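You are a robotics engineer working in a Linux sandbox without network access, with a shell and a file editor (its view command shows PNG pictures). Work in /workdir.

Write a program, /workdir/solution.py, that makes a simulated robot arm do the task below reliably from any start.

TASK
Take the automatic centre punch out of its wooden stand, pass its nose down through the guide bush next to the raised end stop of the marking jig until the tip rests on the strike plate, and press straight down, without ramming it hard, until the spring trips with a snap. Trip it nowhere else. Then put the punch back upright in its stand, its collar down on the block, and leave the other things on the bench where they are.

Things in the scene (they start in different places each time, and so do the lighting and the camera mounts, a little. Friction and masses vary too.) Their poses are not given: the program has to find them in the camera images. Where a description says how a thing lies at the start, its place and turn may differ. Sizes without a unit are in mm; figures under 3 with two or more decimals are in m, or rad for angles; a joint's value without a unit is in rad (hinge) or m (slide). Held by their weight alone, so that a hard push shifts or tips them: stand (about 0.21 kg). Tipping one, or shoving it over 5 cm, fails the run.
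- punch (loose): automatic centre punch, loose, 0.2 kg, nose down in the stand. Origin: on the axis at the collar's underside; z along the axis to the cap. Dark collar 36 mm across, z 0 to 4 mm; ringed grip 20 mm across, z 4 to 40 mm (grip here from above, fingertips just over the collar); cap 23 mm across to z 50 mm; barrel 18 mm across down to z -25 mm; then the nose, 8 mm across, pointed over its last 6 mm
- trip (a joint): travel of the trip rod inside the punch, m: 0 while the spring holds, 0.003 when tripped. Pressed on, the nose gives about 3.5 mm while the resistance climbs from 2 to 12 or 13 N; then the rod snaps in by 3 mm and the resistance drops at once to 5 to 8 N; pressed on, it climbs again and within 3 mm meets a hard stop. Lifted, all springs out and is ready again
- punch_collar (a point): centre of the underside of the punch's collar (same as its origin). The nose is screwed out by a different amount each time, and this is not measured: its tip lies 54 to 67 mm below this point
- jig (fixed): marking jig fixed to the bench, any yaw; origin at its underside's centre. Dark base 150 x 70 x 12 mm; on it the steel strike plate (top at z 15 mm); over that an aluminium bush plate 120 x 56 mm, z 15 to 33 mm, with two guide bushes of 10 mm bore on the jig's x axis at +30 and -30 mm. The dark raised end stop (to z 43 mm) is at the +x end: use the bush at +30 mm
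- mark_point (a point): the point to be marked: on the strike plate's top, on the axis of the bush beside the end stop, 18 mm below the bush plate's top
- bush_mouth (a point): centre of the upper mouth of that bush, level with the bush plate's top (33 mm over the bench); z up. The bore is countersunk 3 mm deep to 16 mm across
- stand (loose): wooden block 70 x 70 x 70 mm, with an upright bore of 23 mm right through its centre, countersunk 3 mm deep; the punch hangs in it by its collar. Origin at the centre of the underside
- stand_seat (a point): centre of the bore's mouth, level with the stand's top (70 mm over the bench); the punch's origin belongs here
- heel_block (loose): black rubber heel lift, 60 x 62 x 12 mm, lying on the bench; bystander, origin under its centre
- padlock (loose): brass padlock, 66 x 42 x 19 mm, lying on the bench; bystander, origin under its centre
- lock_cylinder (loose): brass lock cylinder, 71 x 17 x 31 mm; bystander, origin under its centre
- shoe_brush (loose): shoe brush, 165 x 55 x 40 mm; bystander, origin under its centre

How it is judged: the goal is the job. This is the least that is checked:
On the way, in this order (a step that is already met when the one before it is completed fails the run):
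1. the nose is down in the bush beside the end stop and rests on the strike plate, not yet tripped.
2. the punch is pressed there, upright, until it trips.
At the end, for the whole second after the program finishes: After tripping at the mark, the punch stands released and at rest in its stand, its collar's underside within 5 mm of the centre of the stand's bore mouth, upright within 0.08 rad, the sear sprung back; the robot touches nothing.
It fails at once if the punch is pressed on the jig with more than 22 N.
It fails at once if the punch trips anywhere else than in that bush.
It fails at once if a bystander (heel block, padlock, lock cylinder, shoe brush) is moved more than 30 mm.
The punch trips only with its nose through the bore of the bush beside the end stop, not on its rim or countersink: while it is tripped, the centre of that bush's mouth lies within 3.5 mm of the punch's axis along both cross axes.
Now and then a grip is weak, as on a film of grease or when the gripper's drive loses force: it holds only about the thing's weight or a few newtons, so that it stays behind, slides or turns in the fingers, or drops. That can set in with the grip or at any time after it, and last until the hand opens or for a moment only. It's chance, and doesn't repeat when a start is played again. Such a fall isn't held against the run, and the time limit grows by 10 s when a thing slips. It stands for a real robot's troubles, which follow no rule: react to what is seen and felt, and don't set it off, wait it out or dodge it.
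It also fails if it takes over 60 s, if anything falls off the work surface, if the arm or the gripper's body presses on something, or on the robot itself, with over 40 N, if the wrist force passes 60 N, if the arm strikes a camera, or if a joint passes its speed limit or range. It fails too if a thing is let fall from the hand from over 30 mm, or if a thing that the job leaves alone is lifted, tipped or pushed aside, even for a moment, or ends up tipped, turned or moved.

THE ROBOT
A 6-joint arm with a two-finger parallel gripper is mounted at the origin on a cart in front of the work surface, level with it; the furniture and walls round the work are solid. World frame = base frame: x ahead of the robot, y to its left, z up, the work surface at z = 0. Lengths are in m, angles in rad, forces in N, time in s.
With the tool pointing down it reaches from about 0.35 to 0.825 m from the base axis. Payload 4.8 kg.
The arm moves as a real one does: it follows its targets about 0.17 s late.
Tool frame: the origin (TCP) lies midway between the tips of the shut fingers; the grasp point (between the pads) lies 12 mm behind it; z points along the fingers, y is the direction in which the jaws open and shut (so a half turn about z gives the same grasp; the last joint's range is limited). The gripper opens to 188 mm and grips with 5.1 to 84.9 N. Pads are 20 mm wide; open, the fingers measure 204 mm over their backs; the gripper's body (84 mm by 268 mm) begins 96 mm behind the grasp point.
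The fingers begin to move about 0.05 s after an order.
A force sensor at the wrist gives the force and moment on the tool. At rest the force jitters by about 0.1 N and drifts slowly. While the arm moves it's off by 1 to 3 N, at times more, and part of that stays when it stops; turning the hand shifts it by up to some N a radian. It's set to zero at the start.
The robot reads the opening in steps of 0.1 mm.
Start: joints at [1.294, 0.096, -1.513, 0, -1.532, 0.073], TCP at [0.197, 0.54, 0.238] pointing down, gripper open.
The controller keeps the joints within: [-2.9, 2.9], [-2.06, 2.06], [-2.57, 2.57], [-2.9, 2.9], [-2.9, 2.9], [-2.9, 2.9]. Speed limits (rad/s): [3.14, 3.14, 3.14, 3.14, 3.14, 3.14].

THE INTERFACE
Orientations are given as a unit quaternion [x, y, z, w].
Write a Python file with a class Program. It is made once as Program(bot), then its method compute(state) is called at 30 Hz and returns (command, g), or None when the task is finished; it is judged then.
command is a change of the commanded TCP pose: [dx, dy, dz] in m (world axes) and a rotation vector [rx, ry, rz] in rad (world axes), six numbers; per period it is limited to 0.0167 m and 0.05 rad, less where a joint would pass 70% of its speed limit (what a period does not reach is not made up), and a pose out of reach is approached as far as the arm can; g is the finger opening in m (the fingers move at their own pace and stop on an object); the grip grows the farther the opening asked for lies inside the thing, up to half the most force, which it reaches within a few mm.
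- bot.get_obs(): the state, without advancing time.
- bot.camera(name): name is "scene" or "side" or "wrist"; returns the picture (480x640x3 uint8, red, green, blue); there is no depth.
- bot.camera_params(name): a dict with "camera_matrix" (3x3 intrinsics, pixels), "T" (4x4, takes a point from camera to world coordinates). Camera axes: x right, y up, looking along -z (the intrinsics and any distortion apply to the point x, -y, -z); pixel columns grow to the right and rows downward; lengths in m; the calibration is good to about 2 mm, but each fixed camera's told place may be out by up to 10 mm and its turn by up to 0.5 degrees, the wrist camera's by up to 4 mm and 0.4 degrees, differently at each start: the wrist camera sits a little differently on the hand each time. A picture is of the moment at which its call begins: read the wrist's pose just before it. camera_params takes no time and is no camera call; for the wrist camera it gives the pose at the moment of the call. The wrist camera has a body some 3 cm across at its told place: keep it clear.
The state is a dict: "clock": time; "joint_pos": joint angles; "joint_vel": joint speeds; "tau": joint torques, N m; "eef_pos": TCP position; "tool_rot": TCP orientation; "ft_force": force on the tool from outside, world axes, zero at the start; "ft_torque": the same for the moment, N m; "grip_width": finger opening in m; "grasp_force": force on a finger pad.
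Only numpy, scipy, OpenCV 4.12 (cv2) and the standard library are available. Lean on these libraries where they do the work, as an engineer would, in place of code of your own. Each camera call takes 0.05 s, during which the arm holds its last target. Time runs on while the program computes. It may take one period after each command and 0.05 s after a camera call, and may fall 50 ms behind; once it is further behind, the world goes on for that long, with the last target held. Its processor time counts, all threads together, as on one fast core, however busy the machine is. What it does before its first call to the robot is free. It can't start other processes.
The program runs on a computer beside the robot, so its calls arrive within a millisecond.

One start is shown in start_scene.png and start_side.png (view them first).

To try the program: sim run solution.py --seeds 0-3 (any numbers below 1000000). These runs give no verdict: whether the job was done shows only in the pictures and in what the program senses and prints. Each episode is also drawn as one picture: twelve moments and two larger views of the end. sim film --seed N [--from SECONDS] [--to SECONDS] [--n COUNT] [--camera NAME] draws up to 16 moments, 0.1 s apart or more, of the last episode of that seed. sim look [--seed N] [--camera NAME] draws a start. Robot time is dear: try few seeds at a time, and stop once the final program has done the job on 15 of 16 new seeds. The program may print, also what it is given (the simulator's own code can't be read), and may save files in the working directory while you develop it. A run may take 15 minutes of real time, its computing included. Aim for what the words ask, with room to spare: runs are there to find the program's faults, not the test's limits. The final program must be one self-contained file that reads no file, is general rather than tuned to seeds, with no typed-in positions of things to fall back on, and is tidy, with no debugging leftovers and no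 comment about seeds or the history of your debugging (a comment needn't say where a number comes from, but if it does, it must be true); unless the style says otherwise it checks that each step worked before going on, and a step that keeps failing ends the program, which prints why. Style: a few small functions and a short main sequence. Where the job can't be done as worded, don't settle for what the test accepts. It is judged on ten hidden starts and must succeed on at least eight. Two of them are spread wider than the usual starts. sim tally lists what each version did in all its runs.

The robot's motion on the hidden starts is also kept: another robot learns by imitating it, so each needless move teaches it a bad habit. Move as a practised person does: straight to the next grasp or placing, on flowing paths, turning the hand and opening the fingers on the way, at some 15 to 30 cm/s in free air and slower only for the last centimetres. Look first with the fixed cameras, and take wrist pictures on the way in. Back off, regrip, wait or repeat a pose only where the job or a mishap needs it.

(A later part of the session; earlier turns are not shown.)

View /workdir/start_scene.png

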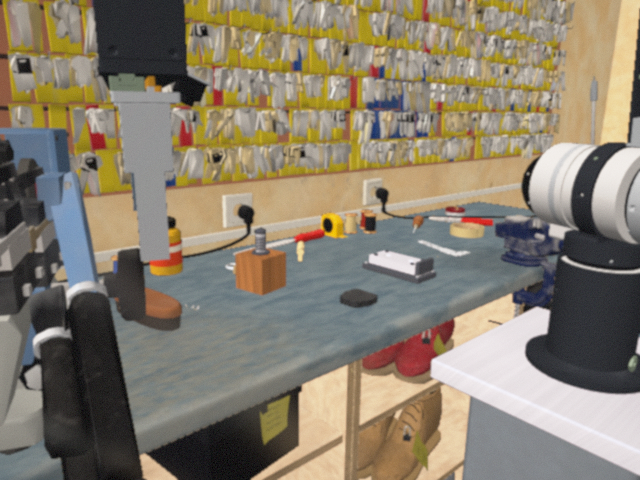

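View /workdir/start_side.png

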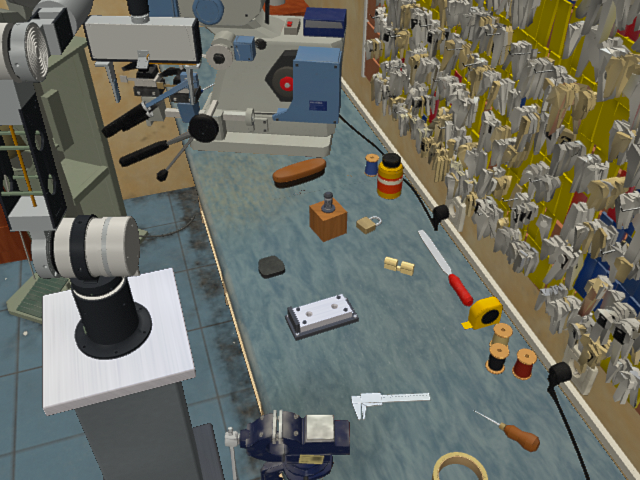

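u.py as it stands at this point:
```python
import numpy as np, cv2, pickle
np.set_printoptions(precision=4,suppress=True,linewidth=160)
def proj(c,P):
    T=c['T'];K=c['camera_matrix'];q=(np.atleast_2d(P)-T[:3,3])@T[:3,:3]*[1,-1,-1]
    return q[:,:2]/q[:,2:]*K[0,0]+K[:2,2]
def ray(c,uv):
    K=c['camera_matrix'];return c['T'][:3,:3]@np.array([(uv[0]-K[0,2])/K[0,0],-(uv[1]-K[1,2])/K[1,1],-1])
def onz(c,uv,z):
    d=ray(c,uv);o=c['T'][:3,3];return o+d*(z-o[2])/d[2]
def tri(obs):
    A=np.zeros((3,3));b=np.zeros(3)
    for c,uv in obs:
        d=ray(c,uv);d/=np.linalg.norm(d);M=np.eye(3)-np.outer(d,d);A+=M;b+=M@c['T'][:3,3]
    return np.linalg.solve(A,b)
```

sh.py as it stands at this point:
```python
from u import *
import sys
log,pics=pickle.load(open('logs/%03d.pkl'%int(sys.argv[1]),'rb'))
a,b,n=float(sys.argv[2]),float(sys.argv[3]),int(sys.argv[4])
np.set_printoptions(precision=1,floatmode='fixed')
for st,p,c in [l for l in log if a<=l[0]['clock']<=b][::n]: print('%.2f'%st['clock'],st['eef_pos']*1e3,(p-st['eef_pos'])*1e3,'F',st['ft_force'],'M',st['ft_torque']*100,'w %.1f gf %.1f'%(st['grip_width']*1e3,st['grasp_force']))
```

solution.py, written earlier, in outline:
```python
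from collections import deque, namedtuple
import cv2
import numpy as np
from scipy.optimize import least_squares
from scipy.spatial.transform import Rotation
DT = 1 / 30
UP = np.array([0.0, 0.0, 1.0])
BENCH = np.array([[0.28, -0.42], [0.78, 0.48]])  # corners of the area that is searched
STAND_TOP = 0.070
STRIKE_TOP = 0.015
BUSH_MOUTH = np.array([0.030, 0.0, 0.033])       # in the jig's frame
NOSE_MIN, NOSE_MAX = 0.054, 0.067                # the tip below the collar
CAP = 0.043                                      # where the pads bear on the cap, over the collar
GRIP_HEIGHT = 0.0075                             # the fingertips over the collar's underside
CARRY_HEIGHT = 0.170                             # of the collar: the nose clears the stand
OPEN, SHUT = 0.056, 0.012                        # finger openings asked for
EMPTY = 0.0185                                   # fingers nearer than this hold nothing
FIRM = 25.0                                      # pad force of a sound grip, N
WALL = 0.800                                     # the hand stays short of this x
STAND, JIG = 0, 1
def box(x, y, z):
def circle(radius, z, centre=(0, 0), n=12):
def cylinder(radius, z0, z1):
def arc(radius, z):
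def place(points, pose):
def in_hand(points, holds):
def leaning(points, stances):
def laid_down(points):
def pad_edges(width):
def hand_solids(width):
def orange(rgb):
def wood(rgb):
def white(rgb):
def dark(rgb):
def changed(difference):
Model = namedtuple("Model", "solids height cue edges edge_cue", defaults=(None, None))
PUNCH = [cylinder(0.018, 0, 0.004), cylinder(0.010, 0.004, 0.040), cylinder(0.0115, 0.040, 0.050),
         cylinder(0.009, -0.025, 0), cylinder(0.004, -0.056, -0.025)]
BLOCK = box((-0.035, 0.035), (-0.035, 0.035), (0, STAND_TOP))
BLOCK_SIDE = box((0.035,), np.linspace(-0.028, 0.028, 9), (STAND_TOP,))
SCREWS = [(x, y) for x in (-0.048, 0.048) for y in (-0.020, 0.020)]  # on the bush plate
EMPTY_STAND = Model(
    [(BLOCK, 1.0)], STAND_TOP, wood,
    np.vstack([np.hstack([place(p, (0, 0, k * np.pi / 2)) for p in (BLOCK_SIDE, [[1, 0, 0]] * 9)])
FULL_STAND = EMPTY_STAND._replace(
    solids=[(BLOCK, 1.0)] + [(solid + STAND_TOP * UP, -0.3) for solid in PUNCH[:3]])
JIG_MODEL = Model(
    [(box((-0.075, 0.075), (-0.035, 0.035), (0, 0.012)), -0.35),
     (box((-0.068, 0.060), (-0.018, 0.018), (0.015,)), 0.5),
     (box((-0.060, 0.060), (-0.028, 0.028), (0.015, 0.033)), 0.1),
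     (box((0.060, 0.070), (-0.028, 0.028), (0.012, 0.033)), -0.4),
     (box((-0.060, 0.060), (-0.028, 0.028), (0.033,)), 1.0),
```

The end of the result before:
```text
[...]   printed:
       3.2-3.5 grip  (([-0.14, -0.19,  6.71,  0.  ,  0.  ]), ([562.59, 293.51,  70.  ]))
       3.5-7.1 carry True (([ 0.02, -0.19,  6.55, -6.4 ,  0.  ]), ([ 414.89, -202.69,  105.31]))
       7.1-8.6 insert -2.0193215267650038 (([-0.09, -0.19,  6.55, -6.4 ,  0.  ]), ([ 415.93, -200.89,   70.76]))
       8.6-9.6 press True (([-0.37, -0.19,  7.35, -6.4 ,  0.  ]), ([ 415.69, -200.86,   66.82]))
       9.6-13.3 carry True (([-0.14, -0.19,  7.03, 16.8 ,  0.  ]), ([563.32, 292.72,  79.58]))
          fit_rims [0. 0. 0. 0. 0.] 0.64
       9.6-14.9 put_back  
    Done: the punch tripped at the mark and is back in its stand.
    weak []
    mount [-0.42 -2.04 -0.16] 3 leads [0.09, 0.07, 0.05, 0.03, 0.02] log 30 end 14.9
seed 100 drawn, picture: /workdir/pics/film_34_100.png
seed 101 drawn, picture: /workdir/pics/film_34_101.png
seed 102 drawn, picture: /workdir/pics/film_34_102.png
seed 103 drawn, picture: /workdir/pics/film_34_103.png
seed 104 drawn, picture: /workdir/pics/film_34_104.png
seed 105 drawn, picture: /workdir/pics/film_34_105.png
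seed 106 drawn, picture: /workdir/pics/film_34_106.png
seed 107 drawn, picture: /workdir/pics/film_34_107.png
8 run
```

```bash
cd /workdir; cat > t10.py <<'E'
from u import *
from solution import *
import sys,types
np.set_printoptions(precision=1)
out=[]
for k in map(int,sys.argv[1:]):
  log,pics=pickle.load(open('logs/%03d.pkl'%k,'rb'));p=pics[0]
  v=View(p[3],p[2]['camera_matrix'],p[2]['T']);S=Survey([None,search_bench(v,JIG_MODEL,np.pi)[0]],1);ms=[];print(k)
  for n,st,c,im in pics[1:]:
    if st['clock']>9: break
    a=Arm(st);v=View(im,c['camera_matrix'],c['T'].copy())
    if st['grip_width']>.03:
        if len(ms)<3: ms.append(fit_mount(v,a)[0])
        continue
    v.T[:3,3]+=a.rot.apply(np.median(ms,0))
    for so in hand_solids(a.width)+[in_hand(s,[0,0,-.0365,0,0]) for s in PUNCH]: v.hide(a.to_world(so))
    if not S.in_view(v,JIG_MODEL,1): continue
    S.measure(v,JIG_MODEL,1);pose=S.poses[1]
    f,uv,ac=find_edges(v,white,place(JIG_MODEL.edges[:,:3],pose),place(JIG_MODEL.edges[:,3:],(0,0,pose[2])))
    print('  %.2f'%st['clock'],a.pos*1e3,S.tracked[1],place(BUSH_MOUTH,pose)[:2]*1e3,'%.3f'%pose[2],f.reshape(4,-1).sum(1))
    if k==int(sys.argv[1]):
      o=cv2.resize(im[120:380,200:500,::-1],None,fx=2,fy=2)
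      for q in uv[f]: cv2.circle(o,tuple(np.int32((q-[200,120]+.5)*2)),1,(0,255,0),-1)
      for q in v.project(place(circle(.008,.033,(.03,0)),pose)): cv2.circle(o,tuple(np.int32((q-[200,120]+.5)*2)),1,(0,0,255),-1)
      out.append(o)
out=(out+[out[0]*0]*6)[:6]
cv2.imwrite('m.png',np.vstack([np.hstack(out[:3]),np.hstack(out[3:])]))
E
python3 t10.py 26 23 24 25 27 29 20; python3 sh.py 26 6.4 9.5 3
```

View /workdir/m.png

```text
26
  5.07 [485.5 102.  181.8] True [ 552.8 -192.5] 5.303 [12 12  0  0]
  5.38 [499.2  22.5 177.7] True [ 554.8 -190.9] 5.324 [12 12 12 12]
  5.70 [520.9 -53.  177.2] True [ 555.6 -190.8] 5.324 [12 12 12 12]
  6.02 [ 542.4 -126.9  177.2] True [ 556.8 -190.9] 5.335 [ 0  8 12 12]
  6.33 [ 556.9 -184.2  157.9] True [ 557.  -189.1] 5.336 [ 0 12 12 12]
  6.65 [ 559.8 -191.5  122.8] False [ 557.  -189.1] 5.336 [ 0  0 11  8]
23
  5.45 [580.4  54.2 179.7] True [ 612.7 -163. ] 1.568 [ 0  0 12 12]
  5.77 [591.5 -22.7 181.7] True [ 611.4 -162.9] 1.550 [12 12 12 12]
  6.08 [604.  -98.  179.5] True [ 610.4 -162.9] 1.549 [12 12 12 12]
  6.40 [ 611.  -155.6  159.6] True [ 609.8 -162.7] 1.549 [12 12 12  0]
  6.72 [ 611.3 -163.8  122. ] True [ 609.7 -162.7] 1.550 [12 12 12  0]
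  8.07 [ 610.2 -162.5   86.3] True [ 609.8 -162.7] 1.549 [12 12 12  0]
24
  5.47 [485.7  -4.4 180.6] True [ 633.  -260.3] 5.725 [12 12  0  0]
  5.78 [525.5 -68.9 178.9] True [ 632.2 -260.2] 5.724 [12 12 12 12]
  6.10 [ 568.  -134.9  177.7] True [ 631.3 -260.2] 5.724 [12 12 12 12]
  6.42 [ 605.6 -202.5  177. ] True [ 630.5 -260.3] 5.723 [ 8  0 12 12]
  6.73 [ 630.4 -252.7  158.2] True [ 630.1 -260.4] 5.723 [ 0  0 12 12]
  7.05 [ 632.9 -261.7  122.4] True [ 630.1 -260.3] 5.723 [ 0  0 12 12]
  8.60 [ 631.2 -259.6   81.2] False [ 630.1 -260.3] 5.723 [ 0  0 12 12]
25
  5.03 [455.3  40.2 168.3] False [ 632.7 -169.5] 1.885 [0 0 0 5]
  5.35 [503.3 -15.  181.1] False [ 632.7 -169.5] 1.885 [0 0 1 0]
  5.67 [556.6 -74.8 179.8] True [ 639.5 -186.3] 1.915 [12 12 12 12]
  5.98 [ 610.4 -140.7  177.9] True [ 638.9 -186.4] 1.913 [12 12 12 12]
  6.30 [ 638.8 -182.6  151.5] True [ 638.7 -186.5] 1.913 [12 12 12  0]
  6.62 [ 641.1 -187.9  118.7] True [ 638.7 -186.4] 1.914 [12 12 12  0]
  8.43 [ 639.3 -185.6   74.6] True [ 638.9 -186.4] 1.914 [12 12 10  0]
27
  5.42 [510.9  46.1 180.7] False [ 450.3 -176.4] 0.628 [0 0 0 0]
  5.73 [489.6 -32.4 178.8] True [ 459.7 -177.1] 0.651 [12 10 12 12]
  6.04 [475.8 -93.5 178. ] True [ 459.2 -176.6] 0.650 [12 12 12 12]
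  6.36 [ 465.4 -154.2  171.2] True [ 458.7 -176.1] 0.650 [12 11 12 12]
  6.67 [ 458.5 -176.7  131.6] True [ 458.6 -175.8] 0.650 [12  0 12 12]
  8.22 [ 459.1 -174.9   82.6] False [ 458.6 -175.8] 0.650 [ 7  0 12  0]
29
  5.59 [563.9  -8.9 179. ] True [ 556.6 -198.8] 1.880 [ 0  0 12 12]
  5.91 [557.5 -84.4 177.9] True [ 555.8 -198.7] 1.879 [12 12 12 12]
  6.22 [ 557.3 -155.8  176.4] True [ 555.1 -198.3] 1.882 [12 12 12 12]
  6.54 [ 558.  -197.8  147.8] True [ 554.7 -197.6] 1.882 [12 12 12  0]
  6.86 [ 554.5 -199.5  113.5] True [ 554.4 -197.3] 1.882 [12 12 12  0]
  8.41 [ 554.9 -197.2   78.7] True [ 554.4 -197.4] 1.882 [12 12 10  0]
20
  5.08 [470.   75.4 166.4] False [ 475.  -162.8] 0.454 [0 0 5 4]
  5.39 [471.6   0.9 178.9] False [ 475.  -162.8] 0.454 [0 0 5 2]
  5.71 [471.8 -78.8 180.2] True [ 469.3 -174.5] 0.472 [12 12 12 12]
  6.03 [ 472.9 -149.4  171.3] True [ 469.2 -174. ] 0.475 [12  5 12 12]
  6.34 [ 470.6 -173.7  134.2] True [ 469.4 -171.8] 0.479 [12  0 12 12]
6.42 [ 561.6 -190.3  148.3] [ -4.3   0.5 -19.5] F [ 0.9 -0.6 -1.1] M [-11.7 -12.5  -0.6] w 20.2 gf 42.4
6.52 [ 561.3 -192.0  137.4] [ -3.8   2.8 -18.3] F [-1.1 -0.5 -1.1] M [-6.4  1.3 -1.1] w 20.2 gf 42.4
6.62 [ 560.4 -191.7  126.3] [ -2.9   2.6 -13.8] F [-0.7 -0.4 -1.5] M [-2.2 -0.4  0.1] w 20.2 gf 42.4
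6.77 [ 558.0 -191.0  113.2] [-0.4  1.9 -3.6] F [-1.0  0.2 -2.8] M [-1.5  1.6 -1.4] w 20.2 gf 42.4
6.87 [ 557.6 -190.9  109.1] [ 0.1  1.8 -2.0] F [-0.4  1.0 -1.5] M [-1.9 -0.1 -0.9] w 20.2 gf 42.4
6.97 [ 557.2 -190.8  106.2] [ 0.5  1.7 -1.7] F [-0.2  0.0 -1.5] M [-4.3  0.5 -0.3] w 20.2 gf 42.4
7.07 [ 557.2 -190.0  103.6] [ 0.4  0.9 -2.1] F [ 0.0 -0.1 -1.9] M [-1.6 -0.7 -0.4] w 20.2 gf 42.4
7.17 [ 557.4 -189.1  101.2] [ 0.2 -0.0 -2.4] F [-0.3 -0.1 -1.5] M [-0.9 -2.2  1.0] w 20.2 gf 42.4
7.27 [ 557.6 -188.4   98.8] [ 0.0 -0.7 -2.8] F [ 0.1  0.1 -1.5] M [-1.5 -0.8 -1.1] w 20.2 gf 42.4
7.37 [ 557.4 -188.0   96.4] [ 0.3 -1.1 -3.0] F [-0.0  0.4 -1.6] M [ 8.3  2.1 -0.3] w 20.1 gf 42.4
7.47 [ 556.3 -187.5   94.1] [ 1.4 -1.6 -3.2] F [-0.6  1.0 -1.6] M [9.3 1.2 0.3] w 20.1 gf 42.4
7.57 [ 556.1 -187.2   91.7] [ 1.6 -1.9 -3.3] F [-0.5  0.9 -1.1] M [11.9  9.0 -1.3] w 20.1 gf 42.4
7.67 [ 557.3 -187.1   89.3] [ 0.4 -2.0 -3.3] F [-1.4  0.7 -1.4] M [22.0 21.6 -1.1] w 20.1 gf 42.4
7.77 [ 558.1 -187.0   86.9] [-0.5 -2.1 -3.4] F [-1.5  0.7 -1.5] M [14.0 37.0 -0.7] w 20.1 gf 42.4
7.87 [ 558.8 -187.4   84.6] [-1.1 -1.7 -3.5] F [-1.6  0.6 -1.3] M [22.0 35.7 -0.8] w 20.1 gf 42.5
7.97 [ 559.2 -188.0   82.4] [-1.5 -1.1 -3.7] F [-1.1  1.2 -1.2] M [28.8 26.1  0.1] w 20.1 gf 42.5
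8.07 [ 559.5 -187.9   80.7] [-1.8 -1.2 -0.3] F [-1.6  1.2  2.1] M [23.4 37.4 -0.9] w 20.1 gf 42.5
8.17 [ 559.7 -188.7   79.6] [-2.0 -0.4  0.7] F [-0.9  2.1  3.9] M [58.3  3.0 -0.6] w 20.1 gf 42.5
8.27 [ 559.6 -189.6   79.7] [-1.9  0.5  0.5] F [0.2 3.6 4.2] M [ 93.6 -13.3  -4.3] w 20.1 gf 42.5
8.42 [ 559.4 -190.3   79.7] [-1.7  1.2 -0.1] F [0.8 5.4 4.4] M [145.1 -24.7  -3.5] w 20.2 gf 42.5
8.52 [ 559.0 -190.5   79.4] [-1.3  1.4 -0.4] F [1.1 5.7 5.2] M [158.5 -39.3  -2.9] w 20.2 gf 42.5
8.62 [ 558.9 -190.5   79.3] [-1.2  1.4 -0.9] F [1.3 5.6 5.5] M [155.1 -43.7  -3.3] w 20.2 gf 42.5
8.72 [ 558.9 -190.5   79.1] [-1.2  1.4 -1.3] F [1.5 5.8 6.0] M [159.6 -38.8  -3.9] w 20.2 gf 42.5
8.82 [ 558.9 -190.5   78.9] [-1.2  1.4 -1.7] F [1.2 5.7 6.4] M [160.3 -36.3  -3.3] w 20.2 gf 42.5
8.92 [ 558.9 -190.5   78.7] [-1.3  1.4 -2.1] F [0.9 5.9 7.1] M [164.9 -30.8  -2.4] w 20.2 gf 42.5
9.02 [ 559.0 -190.5   78.4] [-1.3  1.4 -2.4] F [0.7 6.0 7.8] M [167.0 -24.1  -3.4] w 20.2 gf 42.5
9.12 [ 559.0 -190.6   78.0] [-1.4  1.5 -2.6] F [0.2 6.1 8.5] M [170.9 -20.7  -3.4] w 20.2 gf 42.5
9.22 [ 559.1 -190.6   77.6] [-1.5  1.5 -2.8] F [0.5 6.1 9.9] M [173.8 -15.8  -2.3] w 20.2 gf 42.5
9.32 [ 559.2 -190.6   77.3] [-1.5  1.5 -3.1] F [ 0.3  6.1 10.7] M [177.3 -10.8  -3.0] w 20.2 gf 42.5
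9.42 [ 559.3 -190.6   76.9] [-1.6  1.5 -3.2] F [ 0.2  6.4 10.9] M [175.9  -7.6  -4.1] w 20.2 gf 42.5
```

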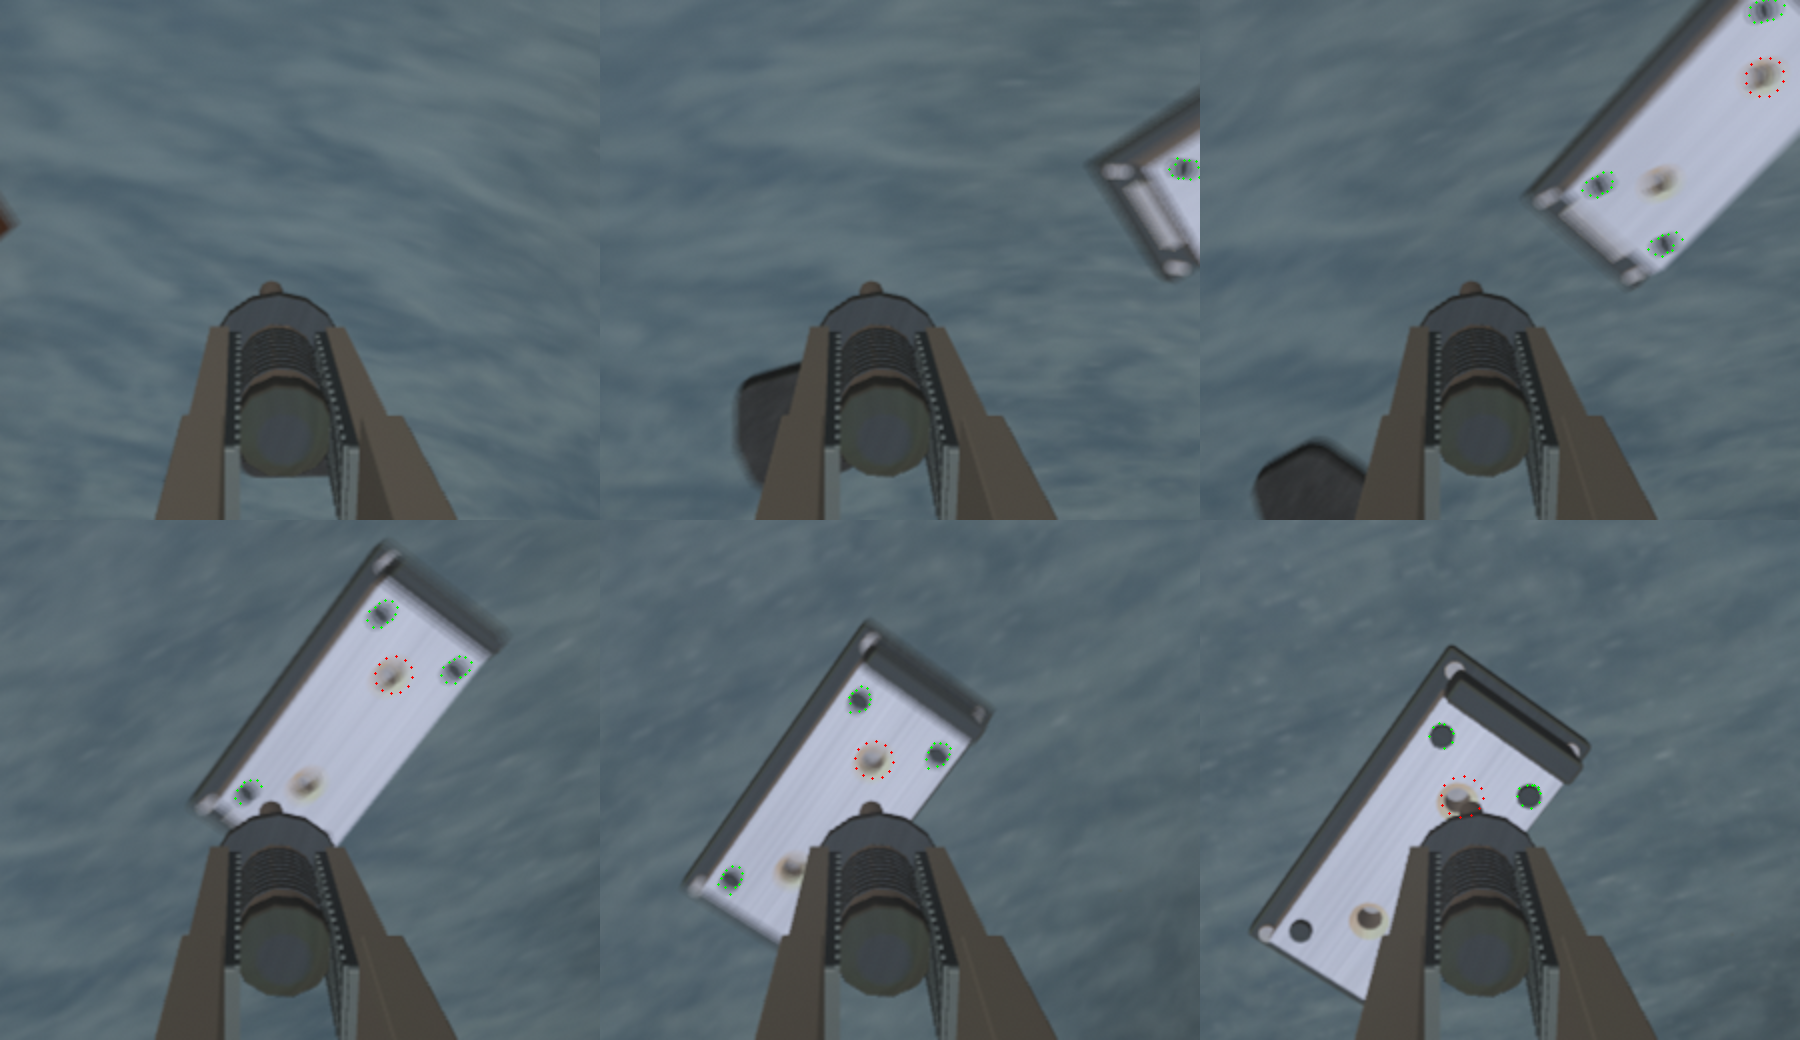

